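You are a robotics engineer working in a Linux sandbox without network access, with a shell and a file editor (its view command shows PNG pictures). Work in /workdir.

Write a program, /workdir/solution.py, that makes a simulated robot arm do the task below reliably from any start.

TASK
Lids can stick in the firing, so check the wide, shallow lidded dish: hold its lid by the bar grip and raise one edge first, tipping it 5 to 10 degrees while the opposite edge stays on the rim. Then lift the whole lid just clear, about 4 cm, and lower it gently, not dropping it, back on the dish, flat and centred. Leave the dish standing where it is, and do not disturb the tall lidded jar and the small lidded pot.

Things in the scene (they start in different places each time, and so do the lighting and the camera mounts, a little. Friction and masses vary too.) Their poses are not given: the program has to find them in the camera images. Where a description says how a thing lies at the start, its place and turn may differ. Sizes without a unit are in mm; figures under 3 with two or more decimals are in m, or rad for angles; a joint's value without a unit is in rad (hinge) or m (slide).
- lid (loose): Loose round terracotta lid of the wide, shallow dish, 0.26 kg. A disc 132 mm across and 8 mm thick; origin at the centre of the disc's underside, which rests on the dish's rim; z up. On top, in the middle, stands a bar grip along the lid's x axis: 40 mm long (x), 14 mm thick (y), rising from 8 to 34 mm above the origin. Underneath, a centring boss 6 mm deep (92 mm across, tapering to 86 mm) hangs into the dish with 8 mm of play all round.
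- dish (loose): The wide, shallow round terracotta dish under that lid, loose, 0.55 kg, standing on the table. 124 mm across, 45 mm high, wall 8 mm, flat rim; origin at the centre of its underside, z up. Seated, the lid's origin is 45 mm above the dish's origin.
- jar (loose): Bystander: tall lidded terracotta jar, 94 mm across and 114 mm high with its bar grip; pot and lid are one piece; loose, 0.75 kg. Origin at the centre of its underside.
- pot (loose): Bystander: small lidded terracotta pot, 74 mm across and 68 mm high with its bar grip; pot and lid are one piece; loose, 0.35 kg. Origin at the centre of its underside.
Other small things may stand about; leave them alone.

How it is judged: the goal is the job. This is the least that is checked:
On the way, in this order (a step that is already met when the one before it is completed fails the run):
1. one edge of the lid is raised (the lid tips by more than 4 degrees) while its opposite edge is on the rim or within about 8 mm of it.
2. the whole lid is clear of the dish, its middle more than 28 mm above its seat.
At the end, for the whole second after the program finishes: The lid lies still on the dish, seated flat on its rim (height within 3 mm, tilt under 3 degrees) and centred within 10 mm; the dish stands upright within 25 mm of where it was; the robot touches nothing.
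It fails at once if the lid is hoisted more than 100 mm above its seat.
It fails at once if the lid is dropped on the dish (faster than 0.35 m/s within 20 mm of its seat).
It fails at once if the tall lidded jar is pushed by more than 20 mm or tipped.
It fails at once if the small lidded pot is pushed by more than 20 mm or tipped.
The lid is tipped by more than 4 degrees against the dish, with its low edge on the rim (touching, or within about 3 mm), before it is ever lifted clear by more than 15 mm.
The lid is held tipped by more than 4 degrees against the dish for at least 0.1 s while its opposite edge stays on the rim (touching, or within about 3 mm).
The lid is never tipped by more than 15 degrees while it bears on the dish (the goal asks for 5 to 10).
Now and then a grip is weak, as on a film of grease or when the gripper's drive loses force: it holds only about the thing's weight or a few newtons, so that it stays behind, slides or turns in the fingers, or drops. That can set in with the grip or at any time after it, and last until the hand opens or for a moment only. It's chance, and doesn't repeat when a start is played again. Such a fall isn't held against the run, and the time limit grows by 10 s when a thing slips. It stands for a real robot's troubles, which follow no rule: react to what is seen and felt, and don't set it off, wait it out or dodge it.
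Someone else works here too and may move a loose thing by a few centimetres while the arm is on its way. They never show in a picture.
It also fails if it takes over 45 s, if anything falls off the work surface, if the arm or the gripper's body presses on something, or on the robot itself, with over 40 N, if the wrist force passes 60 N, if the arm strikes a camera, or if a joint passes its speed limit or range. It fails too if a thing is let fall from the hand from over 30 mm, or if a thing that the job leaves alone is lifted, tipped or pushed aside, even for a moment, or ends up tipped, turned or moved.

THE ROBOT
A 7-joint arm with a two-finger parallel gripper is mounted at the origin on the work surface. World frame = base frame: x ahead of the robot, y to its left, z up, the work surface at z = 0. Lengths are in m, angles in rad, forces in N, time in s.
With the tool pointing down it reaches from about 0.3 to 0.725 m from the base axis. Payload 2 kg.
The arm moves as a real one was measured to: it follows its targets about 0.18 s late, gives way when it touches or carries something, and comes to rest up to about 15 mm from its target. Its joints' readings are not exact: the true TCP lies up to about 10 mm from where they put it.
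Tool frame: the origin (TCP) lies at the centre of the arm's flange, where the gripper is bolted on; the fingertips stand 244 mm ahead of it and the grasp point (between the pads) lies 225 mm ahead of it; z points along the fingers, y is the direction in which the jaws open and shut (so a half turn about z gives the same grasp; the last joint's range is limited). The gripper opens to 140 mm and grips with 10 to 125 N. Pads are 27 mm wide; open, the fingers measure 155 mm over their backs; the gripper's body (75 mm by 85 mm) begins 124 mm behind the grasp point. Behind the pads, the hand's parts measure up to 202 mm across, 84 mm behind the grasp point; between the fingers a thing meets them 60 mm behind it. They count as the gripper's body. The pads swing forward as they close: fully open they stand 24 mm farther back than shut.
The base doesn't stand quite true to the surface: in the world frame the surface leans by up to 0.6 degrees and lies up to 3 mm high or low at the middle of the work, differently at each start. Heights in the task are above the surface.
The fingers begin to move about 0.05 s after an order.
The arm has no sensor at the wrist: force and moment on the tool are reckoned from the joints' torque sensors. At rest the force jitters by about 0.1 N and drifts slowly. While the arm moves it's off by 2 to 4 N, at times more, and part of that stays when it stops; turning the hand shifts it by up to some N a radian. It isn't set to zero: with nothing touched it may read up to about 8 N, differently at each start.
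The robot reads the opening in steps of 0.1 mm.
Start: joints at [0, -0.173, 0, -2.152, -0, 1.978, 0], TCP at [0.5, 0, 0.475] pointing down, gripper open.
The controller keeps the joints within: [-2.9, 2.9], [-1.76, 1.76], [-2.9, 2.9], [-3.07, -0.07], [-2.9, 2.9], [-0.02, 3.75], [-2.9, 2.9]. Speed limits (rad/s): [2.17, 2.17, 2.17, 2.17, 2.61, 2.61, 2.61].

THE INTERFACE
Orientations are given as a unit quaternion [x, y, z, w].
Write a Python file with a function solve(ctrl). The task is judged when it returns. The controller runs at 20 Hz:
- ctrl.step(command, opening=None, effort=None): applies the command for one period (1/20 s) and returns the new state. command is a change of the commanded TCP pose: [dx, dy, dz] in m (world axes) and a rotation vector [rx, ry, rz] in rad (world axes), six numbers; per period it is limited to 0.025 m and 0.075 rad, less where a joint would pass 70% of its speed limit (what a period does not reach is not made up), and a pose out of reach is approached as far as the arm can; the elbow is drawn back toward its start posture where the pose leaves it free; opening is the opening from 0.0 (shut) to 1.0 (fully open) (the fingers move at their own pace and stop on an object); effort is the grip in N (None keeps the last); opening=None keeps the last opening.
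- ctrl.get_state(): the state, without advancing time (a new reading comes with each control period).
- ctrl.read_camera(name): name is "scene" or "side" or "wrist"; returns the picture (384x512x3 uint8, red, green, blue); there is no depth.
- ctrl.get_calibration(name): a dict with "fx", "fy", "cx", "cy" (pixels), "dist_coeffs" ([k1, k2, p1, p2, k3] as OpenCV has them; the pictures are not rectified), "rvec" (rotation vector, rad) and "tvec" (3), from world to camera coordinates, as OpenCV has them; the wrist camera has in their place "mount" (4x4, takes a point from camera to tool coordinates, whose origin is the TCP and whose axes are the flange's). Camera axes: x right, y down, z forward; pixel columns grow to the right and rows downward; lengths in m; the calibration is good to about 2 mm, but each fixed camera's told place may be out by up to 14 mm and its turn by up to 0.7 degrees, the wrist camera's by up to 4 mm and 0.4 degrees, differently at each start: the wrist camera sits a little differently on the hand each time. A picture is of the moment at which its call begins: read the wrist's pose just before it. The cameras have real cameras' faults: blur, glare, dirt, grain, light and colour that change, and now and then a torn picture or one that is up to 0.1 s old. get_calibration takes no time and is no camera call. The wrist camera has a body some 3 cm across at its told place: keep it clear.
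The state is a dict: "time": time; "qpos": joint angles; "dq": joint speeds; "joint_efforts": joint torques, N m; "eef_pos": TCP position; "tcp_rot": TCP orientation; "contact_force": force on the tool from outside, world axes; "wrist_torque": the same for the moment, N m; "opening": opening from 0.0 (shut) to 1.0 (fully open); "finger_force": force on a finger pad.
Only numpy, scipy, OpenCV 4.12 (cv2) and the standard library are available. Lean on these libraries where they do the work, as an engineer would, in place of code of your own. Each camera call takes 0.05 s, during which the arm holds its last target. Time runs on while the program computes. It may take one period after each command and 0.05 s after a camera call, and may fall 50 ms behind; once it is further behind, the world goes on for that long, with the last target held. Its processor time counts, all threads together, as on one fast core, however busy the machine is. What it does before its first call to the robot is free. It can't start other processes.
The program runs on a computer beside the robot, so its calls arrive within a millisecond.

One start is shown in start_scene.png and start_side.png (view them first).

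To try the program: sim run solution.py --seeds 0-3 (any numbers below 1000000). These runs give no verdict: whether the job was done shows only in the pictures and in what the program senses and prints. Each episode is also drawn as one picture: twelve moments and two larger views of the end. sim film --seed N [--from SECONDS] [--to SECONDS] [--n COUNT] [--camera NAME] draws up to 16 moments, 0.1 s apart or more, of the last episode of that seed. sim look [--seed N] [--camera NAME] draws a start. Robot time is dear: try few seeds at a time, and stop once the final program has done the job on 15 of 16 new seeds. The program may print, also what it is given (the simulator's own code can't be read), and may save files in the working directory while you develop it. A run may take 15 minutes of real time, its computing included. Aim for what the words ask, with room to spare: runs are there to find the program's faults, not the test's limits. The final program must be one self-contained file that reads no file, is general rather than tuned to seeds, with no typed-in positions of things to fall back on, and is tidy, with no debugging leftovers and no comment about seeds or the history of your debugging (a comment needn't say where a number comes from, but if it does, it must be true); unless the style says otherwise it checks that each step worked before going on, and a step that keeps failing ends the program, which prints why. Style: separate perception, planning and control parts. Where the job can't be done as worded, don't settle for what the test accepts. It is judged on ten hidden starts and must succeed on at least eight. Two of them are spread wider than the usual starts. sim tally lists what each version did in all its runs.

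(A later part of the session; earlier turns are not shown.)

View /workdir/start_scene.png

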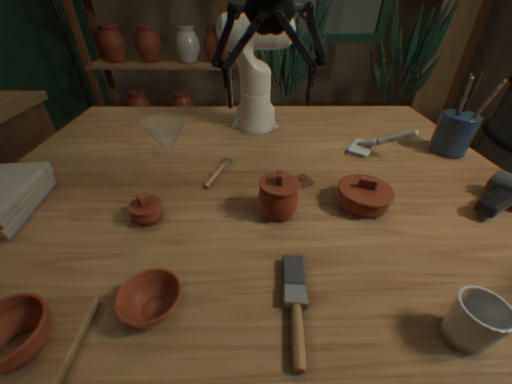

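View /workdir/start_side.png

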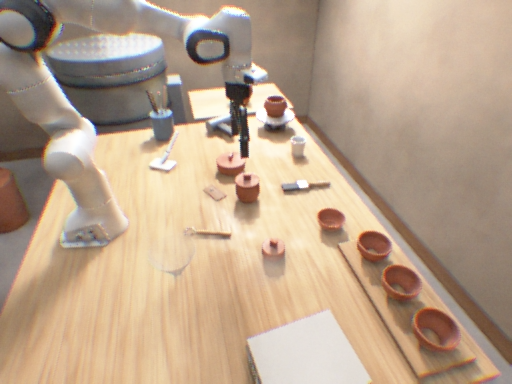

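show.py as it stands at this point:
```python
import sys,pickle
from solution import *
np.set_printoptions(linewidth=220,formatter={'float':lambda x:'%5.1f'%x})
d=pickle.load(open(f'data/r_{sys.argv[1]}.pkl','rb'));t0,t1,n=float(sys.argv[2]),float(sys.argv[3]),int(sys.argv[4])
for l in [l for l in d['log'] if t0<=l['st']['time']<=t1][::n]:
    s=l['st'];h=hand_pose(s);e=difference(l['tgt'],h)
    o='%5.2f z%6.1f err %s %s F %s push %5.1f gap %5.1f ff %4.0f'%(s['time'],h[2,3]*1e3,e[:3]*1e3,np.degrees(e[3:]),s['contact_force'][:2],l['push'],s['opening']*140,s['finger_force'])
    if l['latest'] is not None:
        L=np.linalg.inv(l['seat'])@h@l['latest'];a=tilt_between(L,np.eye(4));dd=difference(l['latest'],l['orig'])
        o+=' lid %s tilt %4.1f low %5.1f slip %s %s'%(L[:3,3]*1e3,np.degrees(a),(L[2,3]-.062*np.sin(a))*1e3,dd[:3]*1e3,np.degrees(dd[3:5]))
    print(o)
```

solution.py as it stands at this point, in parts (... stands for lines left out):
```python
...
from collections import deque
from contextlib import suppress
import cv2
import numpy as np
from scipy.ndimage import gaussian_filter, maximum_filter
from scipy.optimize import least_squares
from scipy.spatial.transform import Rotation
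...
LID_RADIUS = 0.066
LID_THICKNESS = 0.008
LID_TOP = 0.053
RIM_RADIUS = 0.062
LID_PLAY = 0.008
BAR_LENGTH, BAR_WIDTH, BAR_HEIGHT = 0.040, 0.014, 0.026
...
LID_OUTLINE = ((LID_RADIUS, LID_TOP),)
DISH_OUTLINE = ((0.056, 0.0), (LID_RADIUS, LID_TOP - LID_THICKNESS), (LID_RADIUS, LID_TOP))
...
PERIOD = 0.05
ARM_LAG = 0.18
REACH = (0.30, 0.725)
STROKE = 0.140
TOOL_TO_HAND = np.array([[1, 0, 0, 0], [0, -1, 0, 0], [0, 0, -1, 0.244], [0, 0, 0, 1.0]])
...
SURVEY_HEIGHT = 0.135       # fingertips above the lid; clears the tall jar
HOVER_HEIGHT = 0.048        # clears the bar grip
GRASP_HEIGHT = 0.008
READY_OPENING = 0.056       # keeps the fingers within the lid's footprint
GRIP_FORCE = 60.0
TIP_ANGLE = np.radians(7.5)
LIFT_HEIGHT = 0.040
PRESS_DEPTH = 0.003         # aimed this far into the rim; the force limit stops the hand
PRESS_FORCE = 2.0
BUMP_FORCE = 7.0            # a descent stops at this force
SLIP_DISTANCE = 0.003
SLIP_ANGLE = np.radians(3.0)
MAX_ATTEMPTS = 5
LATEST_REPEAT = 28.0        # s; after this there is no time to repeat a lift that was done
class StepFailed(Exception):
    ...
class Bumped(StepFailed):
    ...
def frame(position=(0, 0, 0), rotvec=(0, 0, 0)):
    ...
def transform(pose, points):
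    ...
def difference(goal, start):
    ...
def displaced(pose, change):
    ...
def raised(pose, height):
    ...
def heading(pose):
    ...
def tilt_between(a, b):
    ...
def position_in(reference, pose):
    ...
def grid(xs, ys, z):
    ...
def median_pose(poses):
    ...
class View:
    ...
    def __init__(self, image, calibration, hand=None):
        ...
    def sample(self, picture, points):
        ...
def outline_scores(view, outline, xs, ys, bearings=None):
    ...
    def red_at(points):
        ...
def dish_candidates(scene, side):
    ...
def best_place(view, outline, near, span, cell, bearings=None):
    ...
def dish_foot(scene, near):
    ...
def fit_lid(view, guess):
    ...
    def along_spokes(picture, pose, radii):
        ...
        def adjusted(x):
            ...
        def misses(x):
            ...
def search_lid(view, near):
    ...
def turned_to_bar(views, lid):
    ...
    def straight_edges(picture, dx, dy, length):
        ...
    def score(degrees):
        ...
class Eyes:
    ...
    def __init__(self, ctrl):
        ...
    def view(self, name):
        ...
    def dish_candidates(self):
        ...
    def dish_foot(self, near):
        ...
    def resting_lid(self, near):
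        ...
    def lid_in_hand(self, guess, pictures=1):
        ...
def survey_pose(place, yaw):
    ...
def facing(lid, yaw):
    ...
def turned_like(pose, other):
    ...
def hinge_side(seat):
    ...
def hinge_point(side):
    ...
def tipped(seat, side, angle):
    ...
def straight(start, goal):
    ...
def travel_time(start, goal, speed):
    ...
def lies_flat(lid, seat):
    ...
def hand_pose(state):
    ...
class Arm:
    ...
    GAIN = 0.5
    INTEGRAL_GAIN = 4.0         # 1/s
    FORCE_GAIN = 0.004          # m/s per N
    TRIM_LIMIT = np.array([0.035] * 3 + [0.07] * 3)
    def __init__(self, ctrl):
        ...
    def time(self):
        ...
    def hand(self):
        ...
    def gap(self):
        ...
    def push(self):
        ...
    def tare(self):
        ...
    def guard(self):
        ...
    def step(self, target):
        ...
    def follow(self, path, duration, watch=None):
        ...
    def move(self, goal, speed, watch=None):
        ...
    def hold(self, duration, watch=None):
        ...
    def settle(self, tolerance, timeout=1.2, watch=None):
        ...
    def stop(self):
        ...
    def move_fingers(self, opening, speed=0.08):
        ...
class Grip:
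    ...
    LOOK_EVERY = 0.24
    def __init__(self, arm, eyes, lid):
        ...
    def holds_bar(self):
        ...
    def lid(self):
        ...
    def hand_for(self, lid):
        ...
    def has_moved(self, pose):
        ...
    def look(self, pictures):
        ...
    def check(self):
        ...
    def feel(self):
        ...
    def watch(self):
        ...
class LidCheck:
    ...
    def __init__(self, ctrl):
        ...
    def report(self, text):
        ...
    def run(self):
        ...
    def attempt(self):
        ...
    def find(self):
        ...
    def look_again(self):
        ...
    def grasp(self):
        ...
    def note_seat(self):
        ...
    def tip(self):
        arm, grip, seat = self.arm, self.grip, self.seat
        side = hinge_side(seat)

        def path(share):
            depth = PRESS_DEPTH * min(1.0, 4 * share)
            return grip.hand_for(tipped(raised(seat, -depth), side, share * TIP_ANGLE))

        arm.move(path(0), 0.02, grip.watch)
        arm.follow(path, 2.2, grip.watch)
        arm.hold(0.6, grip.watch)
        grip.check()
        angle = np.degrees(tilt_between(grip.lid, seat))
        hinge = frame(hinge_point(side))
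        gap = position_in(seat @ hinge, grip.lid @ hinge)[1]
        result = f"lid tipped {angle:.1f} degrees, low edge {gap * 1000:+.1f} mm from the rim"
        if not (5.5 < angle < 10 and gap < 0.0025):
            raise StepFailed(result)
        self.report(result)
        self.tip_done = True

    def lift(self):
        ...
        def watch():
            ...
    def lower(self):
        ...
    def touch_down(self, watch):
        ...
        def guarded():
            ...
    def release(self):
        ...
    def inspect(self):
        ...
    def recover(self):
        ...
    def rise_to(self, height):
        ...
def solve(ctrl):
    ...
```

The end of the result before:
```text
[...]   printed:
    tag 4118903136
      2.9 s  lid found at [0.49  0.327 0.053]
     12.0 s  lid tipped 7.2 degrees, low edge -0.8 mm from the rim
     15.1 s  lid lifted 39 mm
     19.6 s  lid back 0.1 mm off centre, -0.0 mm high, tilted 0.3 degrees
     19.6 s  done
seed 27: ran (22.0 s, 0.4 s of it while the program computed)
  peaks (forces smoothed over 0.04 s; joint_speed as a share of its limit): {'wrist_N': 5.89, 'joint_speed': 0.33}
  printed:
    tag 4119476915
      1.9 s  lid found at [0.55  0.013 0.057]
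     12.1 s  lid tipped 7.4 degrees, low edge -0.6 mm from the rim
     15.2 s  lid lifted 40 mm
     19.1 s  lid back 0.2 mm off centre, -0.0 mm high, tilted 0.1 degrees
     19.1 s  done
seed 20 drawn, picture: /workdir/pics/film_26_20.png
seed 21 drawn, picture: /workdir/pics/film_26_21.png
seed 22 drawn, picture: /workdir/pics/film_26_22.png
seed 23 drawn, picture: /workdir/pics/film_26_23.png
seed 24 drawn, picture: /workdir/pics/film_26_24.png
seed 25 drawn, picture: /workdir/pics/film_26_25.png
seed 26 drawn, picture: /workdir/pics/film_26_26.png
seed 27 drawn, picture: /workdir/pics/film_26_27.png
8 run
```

```bash
cd /workdir; python3 show.py 4087908062 7.3 19 4; cat > t8.py <<'E'
import pickle,sys
from solution import *
rows=[]
for tag in sys.argv[1:]:
    d=pickle.load(open(f'data/r_{tag}.pkl','rb'))
    W=[p for p in d['pics'] if p[0]=='wrist'];ts=np.array([p[1]['time'] for p in W])
    L=[l for l in d['log'] if l['latest'] is not None]
    tt=max(L,key=lambda l:tilt_between(hand_pose(l['st']),l['seat'])-50*(hand_pose(l['st'])[2,3]-l['seat'][2,3]>.02))['st']['time']
    th=max(L,key=lambda l:hand_pose(l['st'])[2,3])['st']['time']
    rows.append(np.hstack([W[np.argmin(abs(ts-t))][2][60:,60:400] for t in (0,4.2,tt,th,99)]))
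cv2.imwrite('m0.png',np.vstack(rows)[...,::-1])
E
python3 t8.py 4087975613 4088057124 4087908062 4118730365 4118572606
```

View /workdir/m0.png

View /workdir/pics/film_26_23.png

```text
 7.30 z  69.7 err [ -0.9   0.4   0.1] [  0.1   0.1   0.0] F [ -2.2   0.2] push  -0.3 gap  24.6 ff    0
 7.50 z  70.6 err [ -0.5   0.4  -0.7] [  0.0   0.1   0.1] F [ -2.8   0.6] push  -0.9 gap  12.0 ff   38
 7.70 z  70.5 err [ -0.2   0.4  -0.7] [  0.0   0.1   0.1] F [ -2.6   1.5] push   0.2 gap  10.7 ff   60
 7.90 z  70.5 err [ -0.2   0.4  -0.7] [  0.0   0.1   0.1] F [ -2.6   1.4] push   0.5 gap  10.7 ff   60
 8.25 z  70.5 err [ -0.0   0.3  -0.5] [ -0.3   0.2   0.0] F [ -2.6   1.0] push   0.3 gap  10.7 ff   60 lid [ -0.2  -0.1   0.3] tilt  0.8 low  -0.5 slip [  0.0   0.0   0.0] [  0.0   0.0]
 8.50 z  70.5 err [  0.2   0.1  -0.4] [ -0.7   0.3  -0.0] F [ -2.1   0.8] push   0.0 gap  10.7 ff   60 lid [ -0.2   0.1   0.4] tilt  0.6 low  -0.3 slip [ -0.0   0.1   0.0] [ -0.2   0.1]
 8.75 z  70.5 err [  0.2  -1.3  -0.6] [ -0.4   0.2   0.1] F [ -3.0   2.0] push  -0.3 gap  10.7 ff   60 lid [ -0.4   1.1   0.5] tilt  0.9 low  -0.5 slip [ -0.0  -0.2   0.1] [  0.2   0.2]
 9.00 z  70.5 err [  0.2  -1.7  -0.9] [  0.2   0.2   0.1] F [ -3.4   1.9] push  -0.9 gap  10.7 ff   60 lid [ -0.4   1.5   0.3] tilt  0.7 low  -0.4 slip [ -0.0   0.0  -0.0] [ -0.1  -0.0]
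 9.20 z  70.5 err [  0.2  -1.7  -1.2] [  1.2   0.1   0.2] F [ -3.0   3.8] push  -0.4 gap  10.7 ff   61 lid [ -0.4   1.2   0.3] tilt  0.7 low  -0.5 slip [ -0.0   0.0  -0.0] [ -0.1  -0.0]
 9.45 z  71.3 err [ -0.2  -1.4  -0.6] [  1.2  -0.0   1.0] F [ -3.3   2.7] push   3.4 gap  10.7 ff   61 lid [  0.1   0.7   1.1] tilt  2.0 low  -1.0 slip [  0.0   0.0   0.0] [ -0.0   0.1]
 9.70 z  73.1 err [  0.1  -1.0  -1.2] [  0.6  -0.1   0.7] F [ -5.7   3.9] push   2.6 gap  10.7 ff   61 lid [ -0.2   0.0   3.0] tilt  3.6 low  -0.9 slip [ -0.0  -0.0  -0.1] [ -0.3   0.0]
 9.95 z  74.3 err [  0.5  -0.6  -1.0] [  0.6  -0.2   0.2] F [ -4.7   4.2] push   2.0 gap  10.7 ff   61 lid [ -0.5  -0.7   3.9] tilt  5.0 low  -1.4 slip [  0.0  -0.1  -0.2] [ -0.1  -0.0]
10.20 z  75.2 err [  0.4   1.1  -1.1] [  0.3  -0.2   0.1] F [ -3.4   4.3] push   3.2 gap  10.7 ff   61 lid [ -0.2  -2.6   4.8] tilt  6.1 low  -1.8 slip [  0.0  -0.1  -0.3] [ -0.0  -0.0]
10.40 z  75.7 err [ -0.1   2.2  -0.9] [  0.3  -0.2   0.1] F [ -4.6   3.3] push   1.6 gap  10.7 ff   61 lid [  0.3  -3.8   5.4] tilt  6.8 low  -2.0 slip [  0.0  -0.1  -0.3] [ -0.0  -0.0]
10.65 z  76.1 err [ -0.1   2.2  -1.0] [  0.2  -0.2   0.0] F [ -5.6   2.5] push   2.7 gap  10.7 ff   61 lid [  0.4  -4.0   5.6] tilt  7.6 low  -2.6 slip [  0.1  -0.3  -0.3] [  0.3  -0.1]
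10.90 z  76.2 err [ -0.1   2.2  -1.1] [  0.1  -0.2   0.0] F [ -5.4   1.5] push   2.4 gap  10.7 ff   61 lid [  0.3  -3.9   5.6] tilt  7.4 low  -2.3 slip [  0.0  -0.2  -0.4] [ -0.0   0.0]
11.15 z  76.2 err [  0.0   2.1  -1.1] [  0.1  -0.2  -0.1] F [ -4.5   0.7] push   1.7 gap  10.7 ff   61 lid [  0.2  -3.9   5.7] tilt  7.4 low  -2.3 slip [  0.0  -0.2  -0.4] [ -0.0  -0.0]
11.50 z  76.2 err [  0.1   2.0  -0.7] [  0.1  -0.2  -0.1] F [ -4.0  -0.2] push   1.9 gap  10.7 ff   61 lid [  0.1  -3.8   5.7] tilt  7.4 low  -2.3 slip [  0.1  -0.2  -0.4] [  0.0  -0.1]
11.75 z  76.5 err [  0.1   1.3   2.2] [  0.1  -0.1  -0.1] F [ -3.5   0.6] push  -0.0 gap  10.7 ff   61 lid [  0.1  -3.2   6.0] tilt  7.6 low  -2.1 slip [  0.1  -0.3  -0.3] [  0.1   0.0]
12.00 z  77.9 err [ -0.3  -2.7   4.9] [ -0.3  -0.0  -0.2] F [ -3.4   0.5] push  -2.3 gap  10.7 ff   60 lid [  0.2   1.0   7.4] tilt  8.2 low  -1.5 slip [  0.1  -0.2  -0.4] [  0.4  -0.2]
12.20 z  81.0 err [ -1.4  -3.8   7.5] [ -0.3   0.2  -0.2] F [ -4.0   2.3] push  -3.2 gap  10.7 ff   60 lid [  1.2   2.2  10.5] tilt  8.3 low   1.5 slip [  0.1  -0.2  -0.4] [  0.4  -0.2]
12.45 z  90.7 err [ -0.8  -2.2   2.5] [ -0.3   0.4  -0.1] F [ -2.1   2.3] push  -3.1 gap  10.7 ff   60 lid [  1.1   0.6  20.1] tilt  8.5 low  11.0 slip [  0.0  -0.1  -0.5] [  0.6  -0.0]
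12.70 z  95.3 err [  1.9  -2.2  -0.1] [ -0.4   0.1  -0.2] F [ -3.3   2.6] push  -3.5 gap  10.7 ff   60 lid [ -1.5   0.2  24.9] tilt  8.8 low  15.4 slip [  0.0  -0.2  -0.3] [  0.9  -0.0]
12.95 z  95.2 err [  1.9  -2.0   0.8] [ -0.9   0.1  -0.2] F [ -3.4   2.7] push  -4.1 gap  10.7 ff   60 lid [ -1.5   0.2  24.8] tilt  8.8 low  15.4 slip [  0.1  -0.2  -0.4] [  0.9  -0.1]
13.20 z  95.3 err [  2.5  -1.6   3.1] [ -1.6   0.2  -0.6] F [ -3.4   2.3] push  -3.1 gap  10.7 ff   60 lid [ -2.3   0.1  24.9] tilt  8.2 low  16.0 slip [  0.1  -0.2  -0.4] [  0.7  -0.1]
13.40 z  98.7 err [  2.3  -1.5   3.7] [ -1.7   0.1  -0.7] F [ -3.5  -0.2] push  -3.3 gap  10.7 ff   60 lid [ -2.2   0.5  28.3] tilt  6.2 low  21.6 slip [  0.1  -0.2  -0.4] [  0.7  -0.1]
13.65 z 105.7 err [  0.5  -3.4   0.9] [ -1.2   0.1  -0.3] F [ -3.4   1.2] push  -3.4 gap  10.7 ff   60 lid [ -0.7   3.1  35.2] tilt  3.3 low  31.6 slip [  0.1  -0.0  -0.4] [  0.3   0.1]
13.90 z 108.1 err [  0.8   0.8   1.3] [ -0.7  -0.0  -0.0] F [ -4.1   0.6] push  -3.8 gap  10.7 ff   60 lid [ -0.8  -0.8  37.8] tilt  1.2 low  36.5 slip [ -0.0   0.0  -0.2] [  0.1   0.0]
14.15 z 110.6 err [  0.4  -0.7  -0.4] [ -0.0  -0.0   0.0] F [ -3.8   3.4] push  -2.8 gap  10.7 ff   60 lid [ -0.5   0.8  40.4] tilt  0.3 low  40.0 slip [  0.0   0.2  -0.1] [ -0.1   0.2]
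14.55 z 110.9 err [  0.2   1.7  -0.8] [  0.2  -0.0   0.2] F [ -2.7   2.9] push  -2.3 gap  10.7 ff   60 lid [ -0.0  -1.5  40.8] tilt  0.4 low  40.4 slip [ -0.0   0.2   0.0] [ -0.2   0.2]
14.75 z 110.9 err [  0.3   1.2  -3.2] [  0.2  -0.0   0.2] F [ -3.6   1.8] push  -4.0 gap  10.7 ff   60 lid [ -0.1  -1.0  40.8] tilt  0.4 low  40.4 slip [ -0.0   0.2   0.0] [ -0.2   0.2]
15.00 z 109.3 err [  1.0   0.3  -9.2] [  0.2  -0.1   0.1] F [ -2.6   0.7] push  -2.6 gap  10.7 ff   60 lid [ -0.8  -0.2  39.2] tilt  0.7 low  38.4 slip [ -0.0   0.3   0.0] [ -0.4   0.2]
15.25 z  97.0 err [  1.8   0.1  -6.5] [  0.2  -0.6   0.1] F [ -3.7   2.5] push  -2.9 gap  10.7 ff   60 lid [ -1.7  -0.2  26.8] tilt  0.9 low  25.9 slip [  0.0   0.2  -0.0] [ -0.3   0.1]
15.50 z  84.6 err [ -2.4   0.1  -1.9] [  0.1  -0.1   0.1] F [ -4.0   2.8] push  -2.5 gap  10.7 ff   60 lid [  2.5   0.3  14.3] tilt  0.5 low  13.7 slip [  0.0   0.2  -0.1] [ -0.2   0.3]
15.75 z  80.1 err [ -1.0   0.3   0.1] [  0.1  -0.1   0.1] F [ -4.8   1.4] push  -3.4 gap  10.7 ff   60 lid [  1.0  -0.0   9.9] tilt  0.4 low   9.5 slip [ -0.0   0.2   0.0] [ -0.1   0.2]
15.95 z  79.3 err [ -1.2   0.3   0.8] [  0.1  -0.0   0.1] F [ -4.4   1.2] push  -3.0 gap  10.7 ff   60 lid [  1.1   0.0   9.1] tilt  0.3 low   8.8 slip [ -0.0   0.2   0.0] [ -0.1   0.2]
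16.20 z  79.1 err [ -1.2   0.3   1.0] [  0.1  -0.0   0.1] F [ -3.4   1.4] push  -3.6 gap  10.7 ff   60 lid [  1.2  -0.1   9.0] tilt  0.3 low   8.7 slip [ -0.0   0.0   0.0] [  0.4   0.2]
16.45 z  79.0 err [ -1.2   0.3   1.1] [  0.1  -0.0   0.1] F [ -3.2   1.2] push  -3.5 gap  10.7 ff   60 lid [  1.1  -0.1   8.9] tilt  0.2 low   8.7 slip [ -0.0   0.1   0.1] [  0.1   0.2]
16.70 z  78.6 err [ -1.0   0.3  -0.2] [  0.1  -0.0   0.1] F [ -3.3   1.3] push  -4.3 gap  10.7 ff   60 lid [  1.0  -0.1   8.4] tilt  0.1 low   8.3 slip [ -0.0   0.1  -0.0] [  0.1   0.1]
16.95 z  76.7 err [ -0.2   0.3  -0.8] [  0.1  -0.0   0.1] F [ -3.5   2.5] push  -2.6 gap  10.7 ff   60 lid [  0.3  -0.2   6.7] tilt  0.3 low   6.4 slip [ -0.0   0.1   0.1] [  0.3   0.2]
17.15 z  74.6 err [  0.7   0.3  -2.4] [  0.1   0.0   0.1] F [ -4.3   1.7] push  -0.9 gap  10.7 ff   60 lid [ -0.6  -0.3   4.6] tilt  0.3 low   4.3 slip [ -0.0   0.1   0.1] [  0.3   0.2]
17.40 z  72.1 err [  1.7   0.3  -3.1] [  0.1   0.0   0.1] F [ -3.4   1.0] push  -3.2 gap  10.7 ff   60 lid [ -1.6  -0.4   2.0] tilt  0.1 low   1.9 slip [  0.0   0.1   0.0] [  0.2   0.1]
17.65 z  70.8 err [  2.1   0.4  -3.6] [  0.1   0.0   0.1] F [ -2.9   2.6] push  -1.3 gap  10.7 ff   60 lid [ -1.9  -0.4   0.8] tilt  0.4 low   0.4 slip [  0.0   0.2   0.1] [ -0.1   0.3]
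17.90 z  70.6 err [  2.1   0.4  -3.5] [  0.1   0.0   0.1] F [ -4.1   2.2] push   0.3 gap  10.7 ff   61 lid [ -1.9  -0.5   0.6] tilt  0.3 low   0.2 slip [  0.0   0.2   0.1] [  0.2   0.4]
18.25 z  70.5 err [  0.0   0.0  -0.0] [  0.0   0.0   0.0] F [ -4.7   2.0] push   1.8 gap  10.7 ff   61 lid [ -1.9  -0.5   0.6] tilt  0.3 low   0.2 slip [  0.1   0.3   0.2] [  0.2   0.4]
18.45 z  70.7 err [ -0.7   0.1  -0.2] [  0.0   0.1   0.0] F [ -4.7   2.1] push  -0.3 gap  19.8 ff    0 lid [ -1.1  -0.4   0.7] tilt  0.2 low   0.5 slip [  0.1   0.3   0.2] [  0.2   0.4]
18.65 z  70.8 err [ -1.2   0.1  -0.3] [ -0.0   0.2   0.0] F [ -4.1   2.0] push  -0.4 gap  35.8 ff    0 lid [ -0.7  -0.4   0.8] tilt  0.2 low   0.6 slip [  0.1   0.3   0.2] [  0.2   0.4]
18.85 z  70.8 err [ -1.2   0.1  -0.3] [ -0.0   0.2   0.0] F [ -3.9   1.9] push  -0.4 gap  51.8 ff    0 lid [ -0.7  -0.4   0.8] tilt  0.2 low   0.6 slip [  0.1   0.3   0.2] [  0.2   0.4]
```

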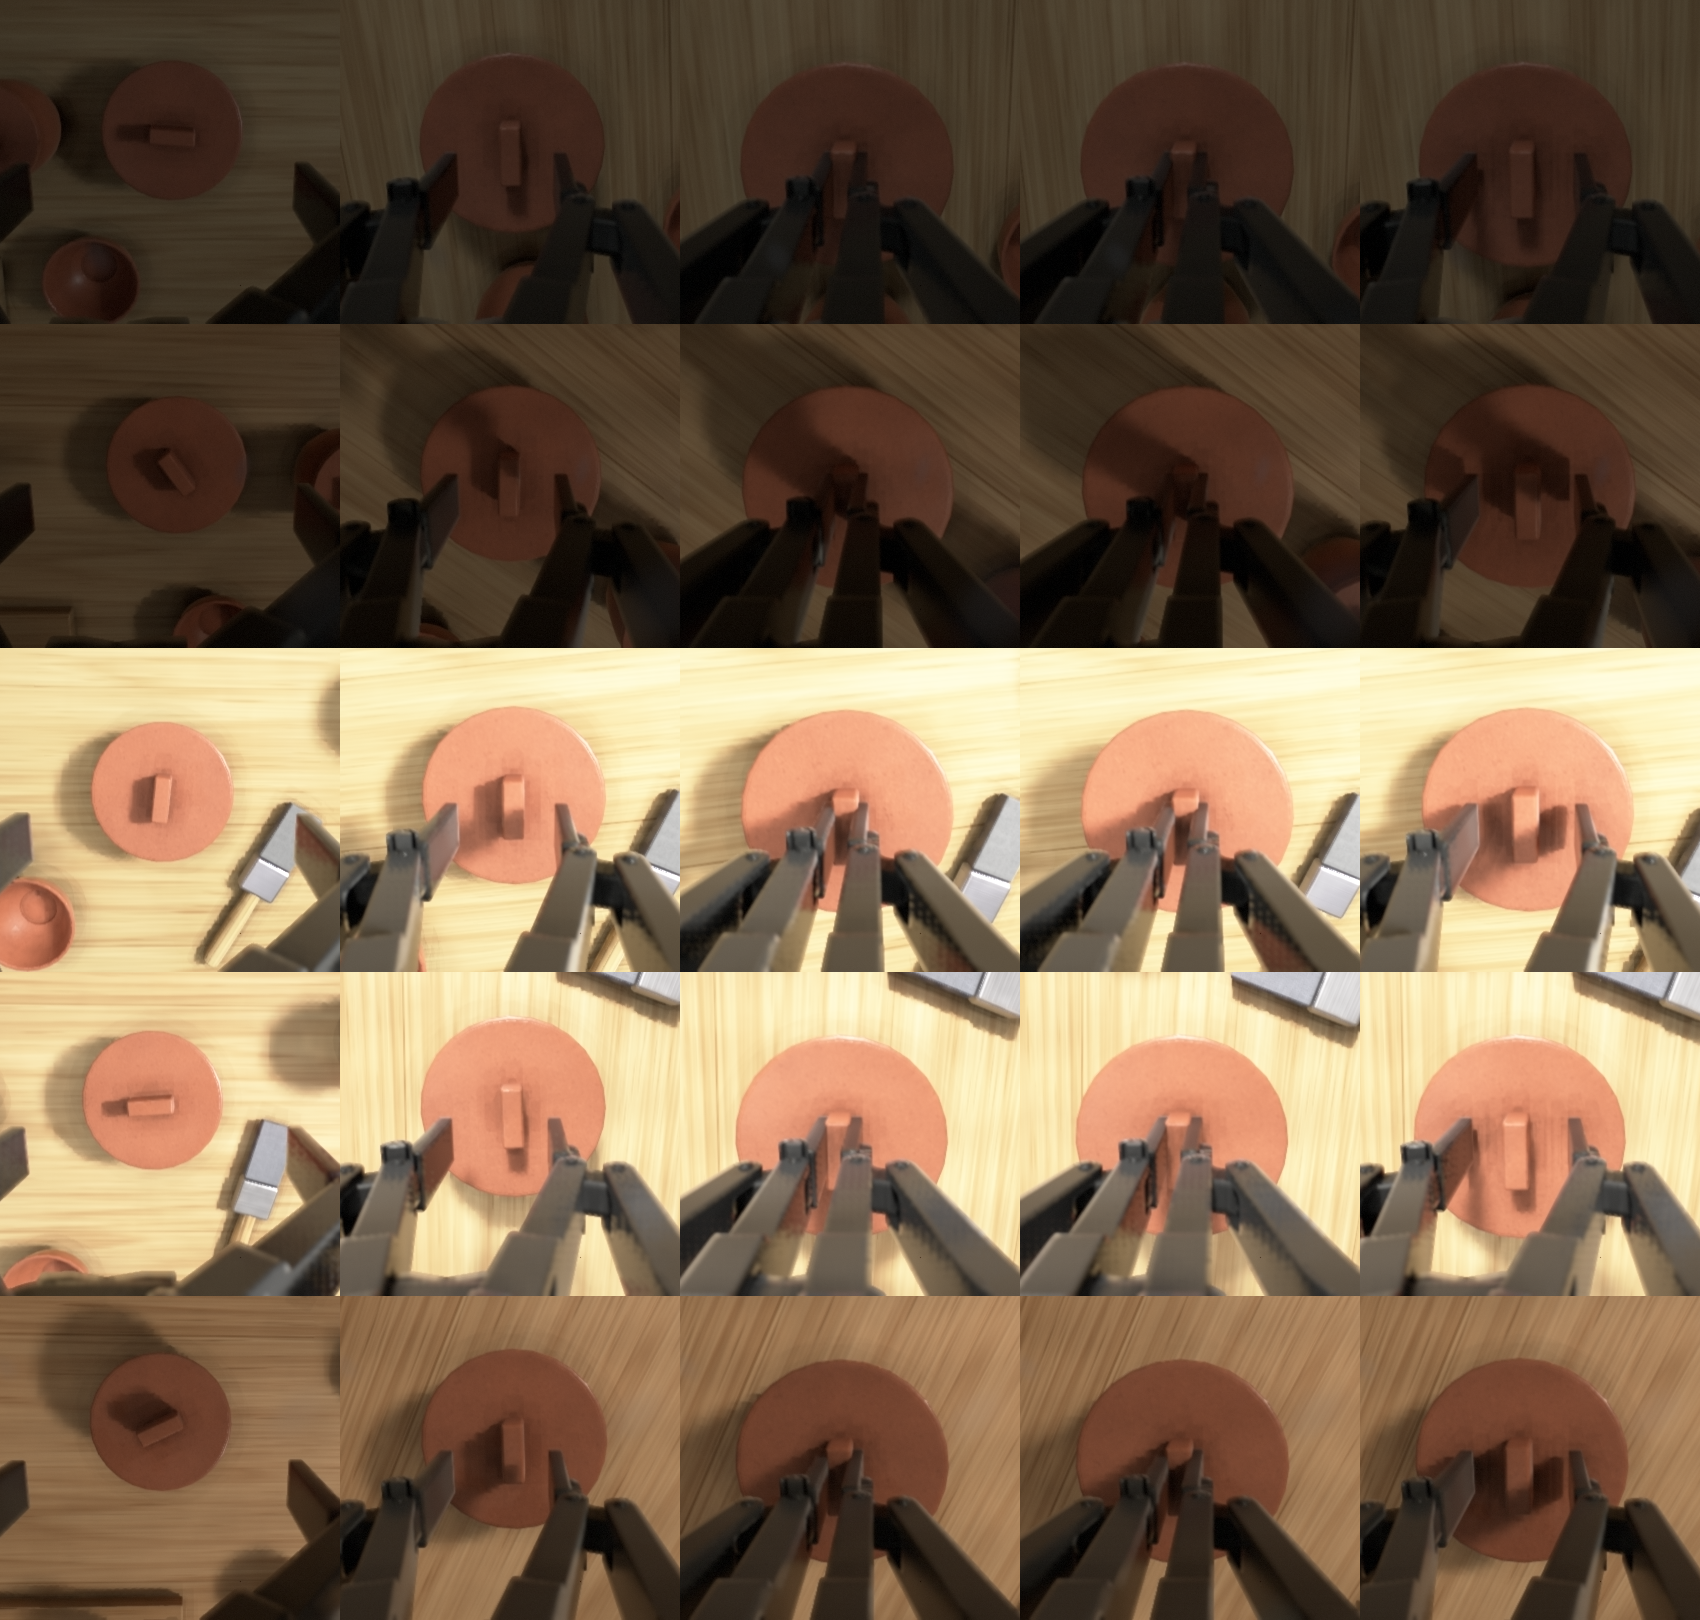

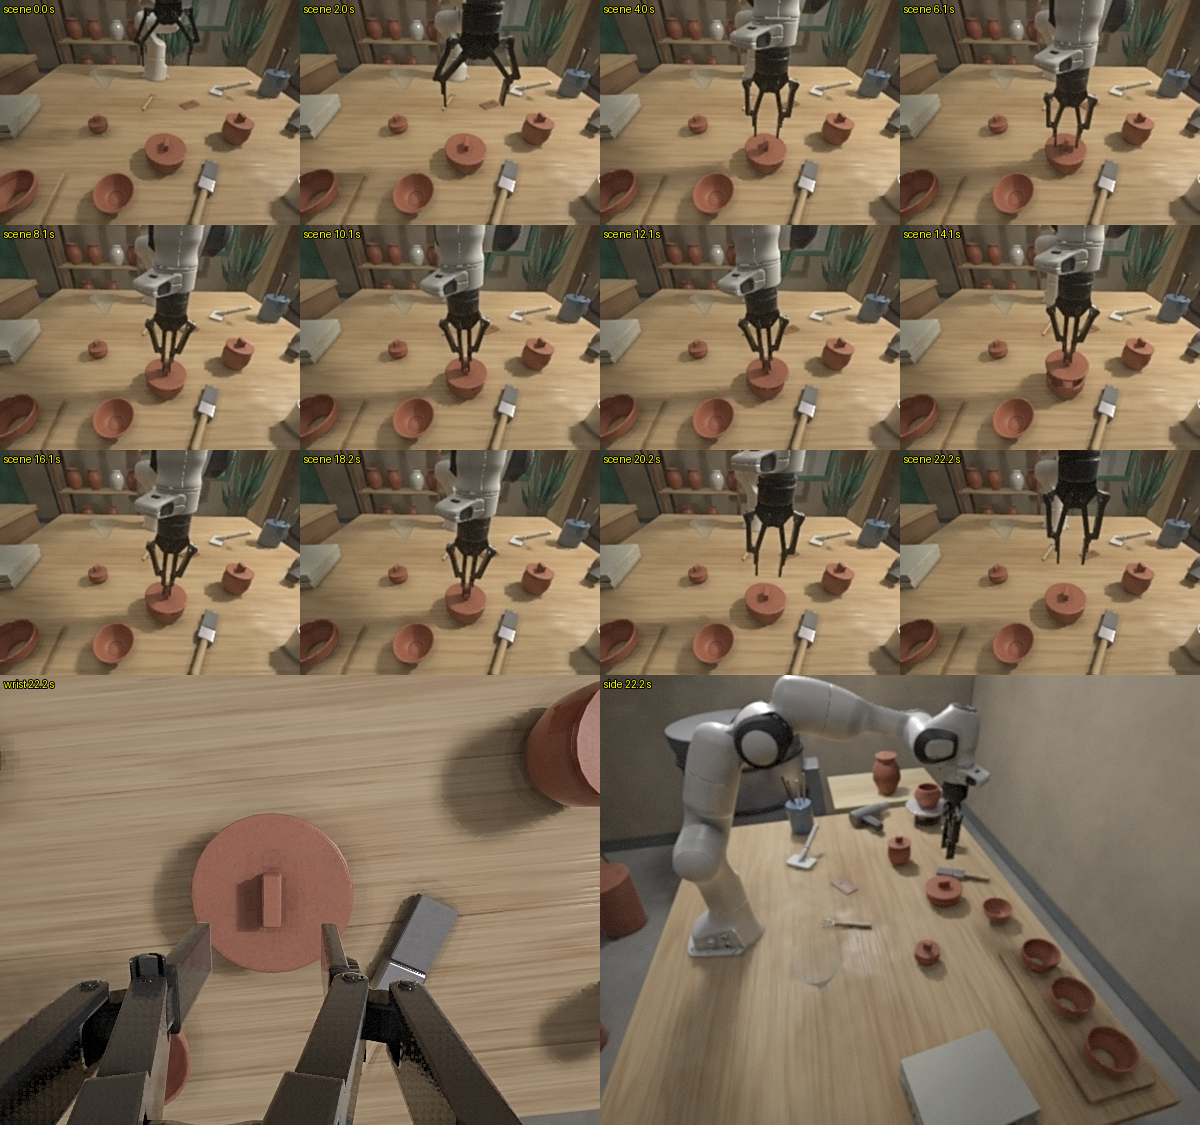

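```bash
cd /workdir; python3 - <<'E'
s=open('solution.py').read()
def rep(a,b):
    global s
    assert s.count(a)==1,a
    s=s.replace(a,b)
rep("PRESS_DEPTH = 0.003 ","PRESS_DEPTH = 0.004 ")
rep("""        if not (5.5 < angle < 10 and gap < 0.0025):
""","""        on_rim = gap < (0.004 if arm.push > PRESS_FORCE / 2 else 0.002)
        if not (5.5 < angle < 10 and on_rim):
""")
open('solution.py','w').write(s)
E
cat > injA.py <<'E'
# lid stays behind at lift: fingers slack until the hand opens
def _inject(s,cmd,op,eff):
    j=s.job
    if j.tip_done and not s.mem: s.mem.append('on')
    if s.mem==['on']:
        if op>0.12: s.mem.append('off')
        else: op=0.108
    return cmd,op,eff
E
cat > injB.py <<'E'
# slack during the tip; later a drop, off centre, during the lowering
def _inject(s,cmd,op,eff):
    j=s.job
    if j.grip is not None and not s.mem and tilt_between(j.grip.lid,j.seat)>0.05: s.mem.append('on')
    if s.mem==['on']:
        if op>0.15: s.mem.append('off')
        else: op=0.135
    return cmd,op,eff
E
cat > injC.py <<'E'
# the lid is let go off centre, just above the rim
_lower=LidCheck.lower
def lower(self):
    LidCheck.lower=_lower
    a=self.arm
    a.move(self.grip.hand_for(self.seat@frame((0.010,0.011,0.009))),0.04);a.settle(0.001)
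    a.opening=0.016;a.hold(0.3);a.opening=0
    _lower(self)
LidCheck.lower=lower
E
cat > injD.py <<'E'
# as if the dish had been moved under the raised lid
_lower=LidCheck.lower
def lower(self):
    LidCheck.lower=_lower
    d=np.array([0.016,-0.012]);print('true seat',self.seat[:3,3])
    self.seat=frame((*d,0))@self.seat;self.foot=self.foot+d
    _lower(self);print('new seat',self.seat[:3,3])
LidCheck.lower=lower
E
cat > injE.py <<'E'
# a drop from full height
def _inject(s,cmd,op,eff):
    if s.job.lift_done and len(s.mem)<4: s.mem.append(1);op=0.14
    return cmd,op,eff
E
i=30; for x in A B C D E; do cat solution.py wrap.py inj$x.py > dev$x.py; sim run dev$x.py --seeds $i; i=$((i+1)); done
```

```text
seed 30: ran (34.02 s, 0.47 s of it while the program computed)
  peaks (forces smoothed over 0.04 s; joint_speed as a share of its limit): {'wrist_N': 5.02, 'joint_speed': 0.27}
  printed:
    tag 4185985412
      2.6 s  lid found at [ 0.572 -0.222  0.053]
     12.0 s  lid tipped 6.6 degrees, low edge +1.9 mm from the rim
     12.4 s  failed: the lid slipped in the fingers
     26.2 s  lid lifted 41 mm
     31.2 s  lid back 2.3 mm off centre, +0.0 mm high, tilted 0.3 degrees
     31.2 s  done
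seed 30 drawn, picture: /workdir/pics/film_27_30.png
1 run
seed 31: ran (49.18 s, 0.63 s of it while the program computed)
  peaks (forces smoothed over 0.04 s; joint_speed as a share of its limit): {'wrist_N': 6.6, 'joint_speed': 0.45}
  printed:
    tag 4221336105
      3.2 s  lid found at [ 0.57  -0.393  0.055]
      6.1 s  the lid is not where it was; following it
     14.6 s  failed: the lid slipped in the fingers
     25.9 s  failed: the lid slipped in the fingers
     38.7 s  lid tipped 7.4 degrees, low edge +0.6 mm from the rim
     41.9 s  lid lifted 39 mm
     46.3 s  lid back 0.8 mm off centre, -0.0 mm high, tilted 0.3 degrees
     46.3 s  done
seed 31 drawn, picture: /workdir/pics/film_28_31.png
1 run
seed 32: ran (50.93 s, 0.78 s of it while the program computed)
  peaks (forces smoothed over 0.04 s; joint_speed as a share of its limit): {'wrist_N': 7.92, 'joint_speed': 0.38}
  printed:
    tag 4271764972
      2.0 s  lid found at [ 0.605 -0.097  0.059]
      9.7 s  failed: the lid slipped in the fingers
     21.9 s  failed: the lid slipped in the fingers
     35.8 s  lid tipped 7.2 degrees, low edge -0.8 mm from the rim
     38.9 s  lid lifted 40 mm
     40.9 s  failed: the lid slipped in the fingers
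     43.8 s  failed: the wrist camera does not see the lid
     46.1 s  lid found at [ 0.624 -0.091  0.066]
     47.9 s  failed: the wrist camera does not see the lid
     49.0 s  giving up after 5 attempts
seed 32 drawn, picture: /workdir/pics/film_29_32.png
1 run
seed 33: ran (38.76 s, 0.86 s of it while the program computed)
  peaks (forces smoothed over 0.04 s; joint_speed as a share of its limit): {'wrist_N': 12.06, 'joint_speed': 0.41}
  printed:
    tag 4322249101
      2.2 s  lid found at [ 0.442 -0.154  0.055]
     11.2 s  lid tipped 6.8 degrees, low edge -0.3 mm from the rim
     14.4 s  lid lifted 40 mm
    true seat [ 0.44383446 -0.15267829  0.05531338]
     15.7 s  failed: the lid slipped in the fingers
     20.6 s  the lid is not where it was; following it
     28.4 s  failed: the lid slipped in the fingers
     31.7 s  failed: no bar grip is to be seen on the lid
     34.1 s  lid found at [ 0.466 -0.167  0.065]
     34.4 s  failed: the wrist camera does not see the lid
     36.0 s  lid found at [ 0.466 -0.167  0.065]
     36.3 s  failed: the wrist camera does not see the lid
     36.9 s  giving up after 5 attempts
seed 33 drawn, picture: /workdir/pics/film_30_33.png
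1 run
seed 34: ran (33.47 s, 0.47 s of it while the program computed)
  peaks (forces smoothed over 0.04 s; joint_speed as a share of its limit): {'wrist_N': 5.07, 'joint_speed': 0.43}
  printed:
    tag 4362282836
      1.9 s  lid found at [0.465 0.034 0.052]
     12.0 s  lid tipped 6.9 degrees, low edge -1.0 mm from the rim
     15.1 s  lid lifted 40 mm
     15.6 s  failed: the lid slipped in the fingers
     15.6 s  the lid left the fingers
     25.6 s  lid lifted 41 mm
     30.6 s  lid back 1.3 mm off centre, +0.1 mm high, tilted 0.1 degrees
     30.6 s  done
seed 34 drawn, picture: /workdir/pics/film_31_34.png
1 run
```

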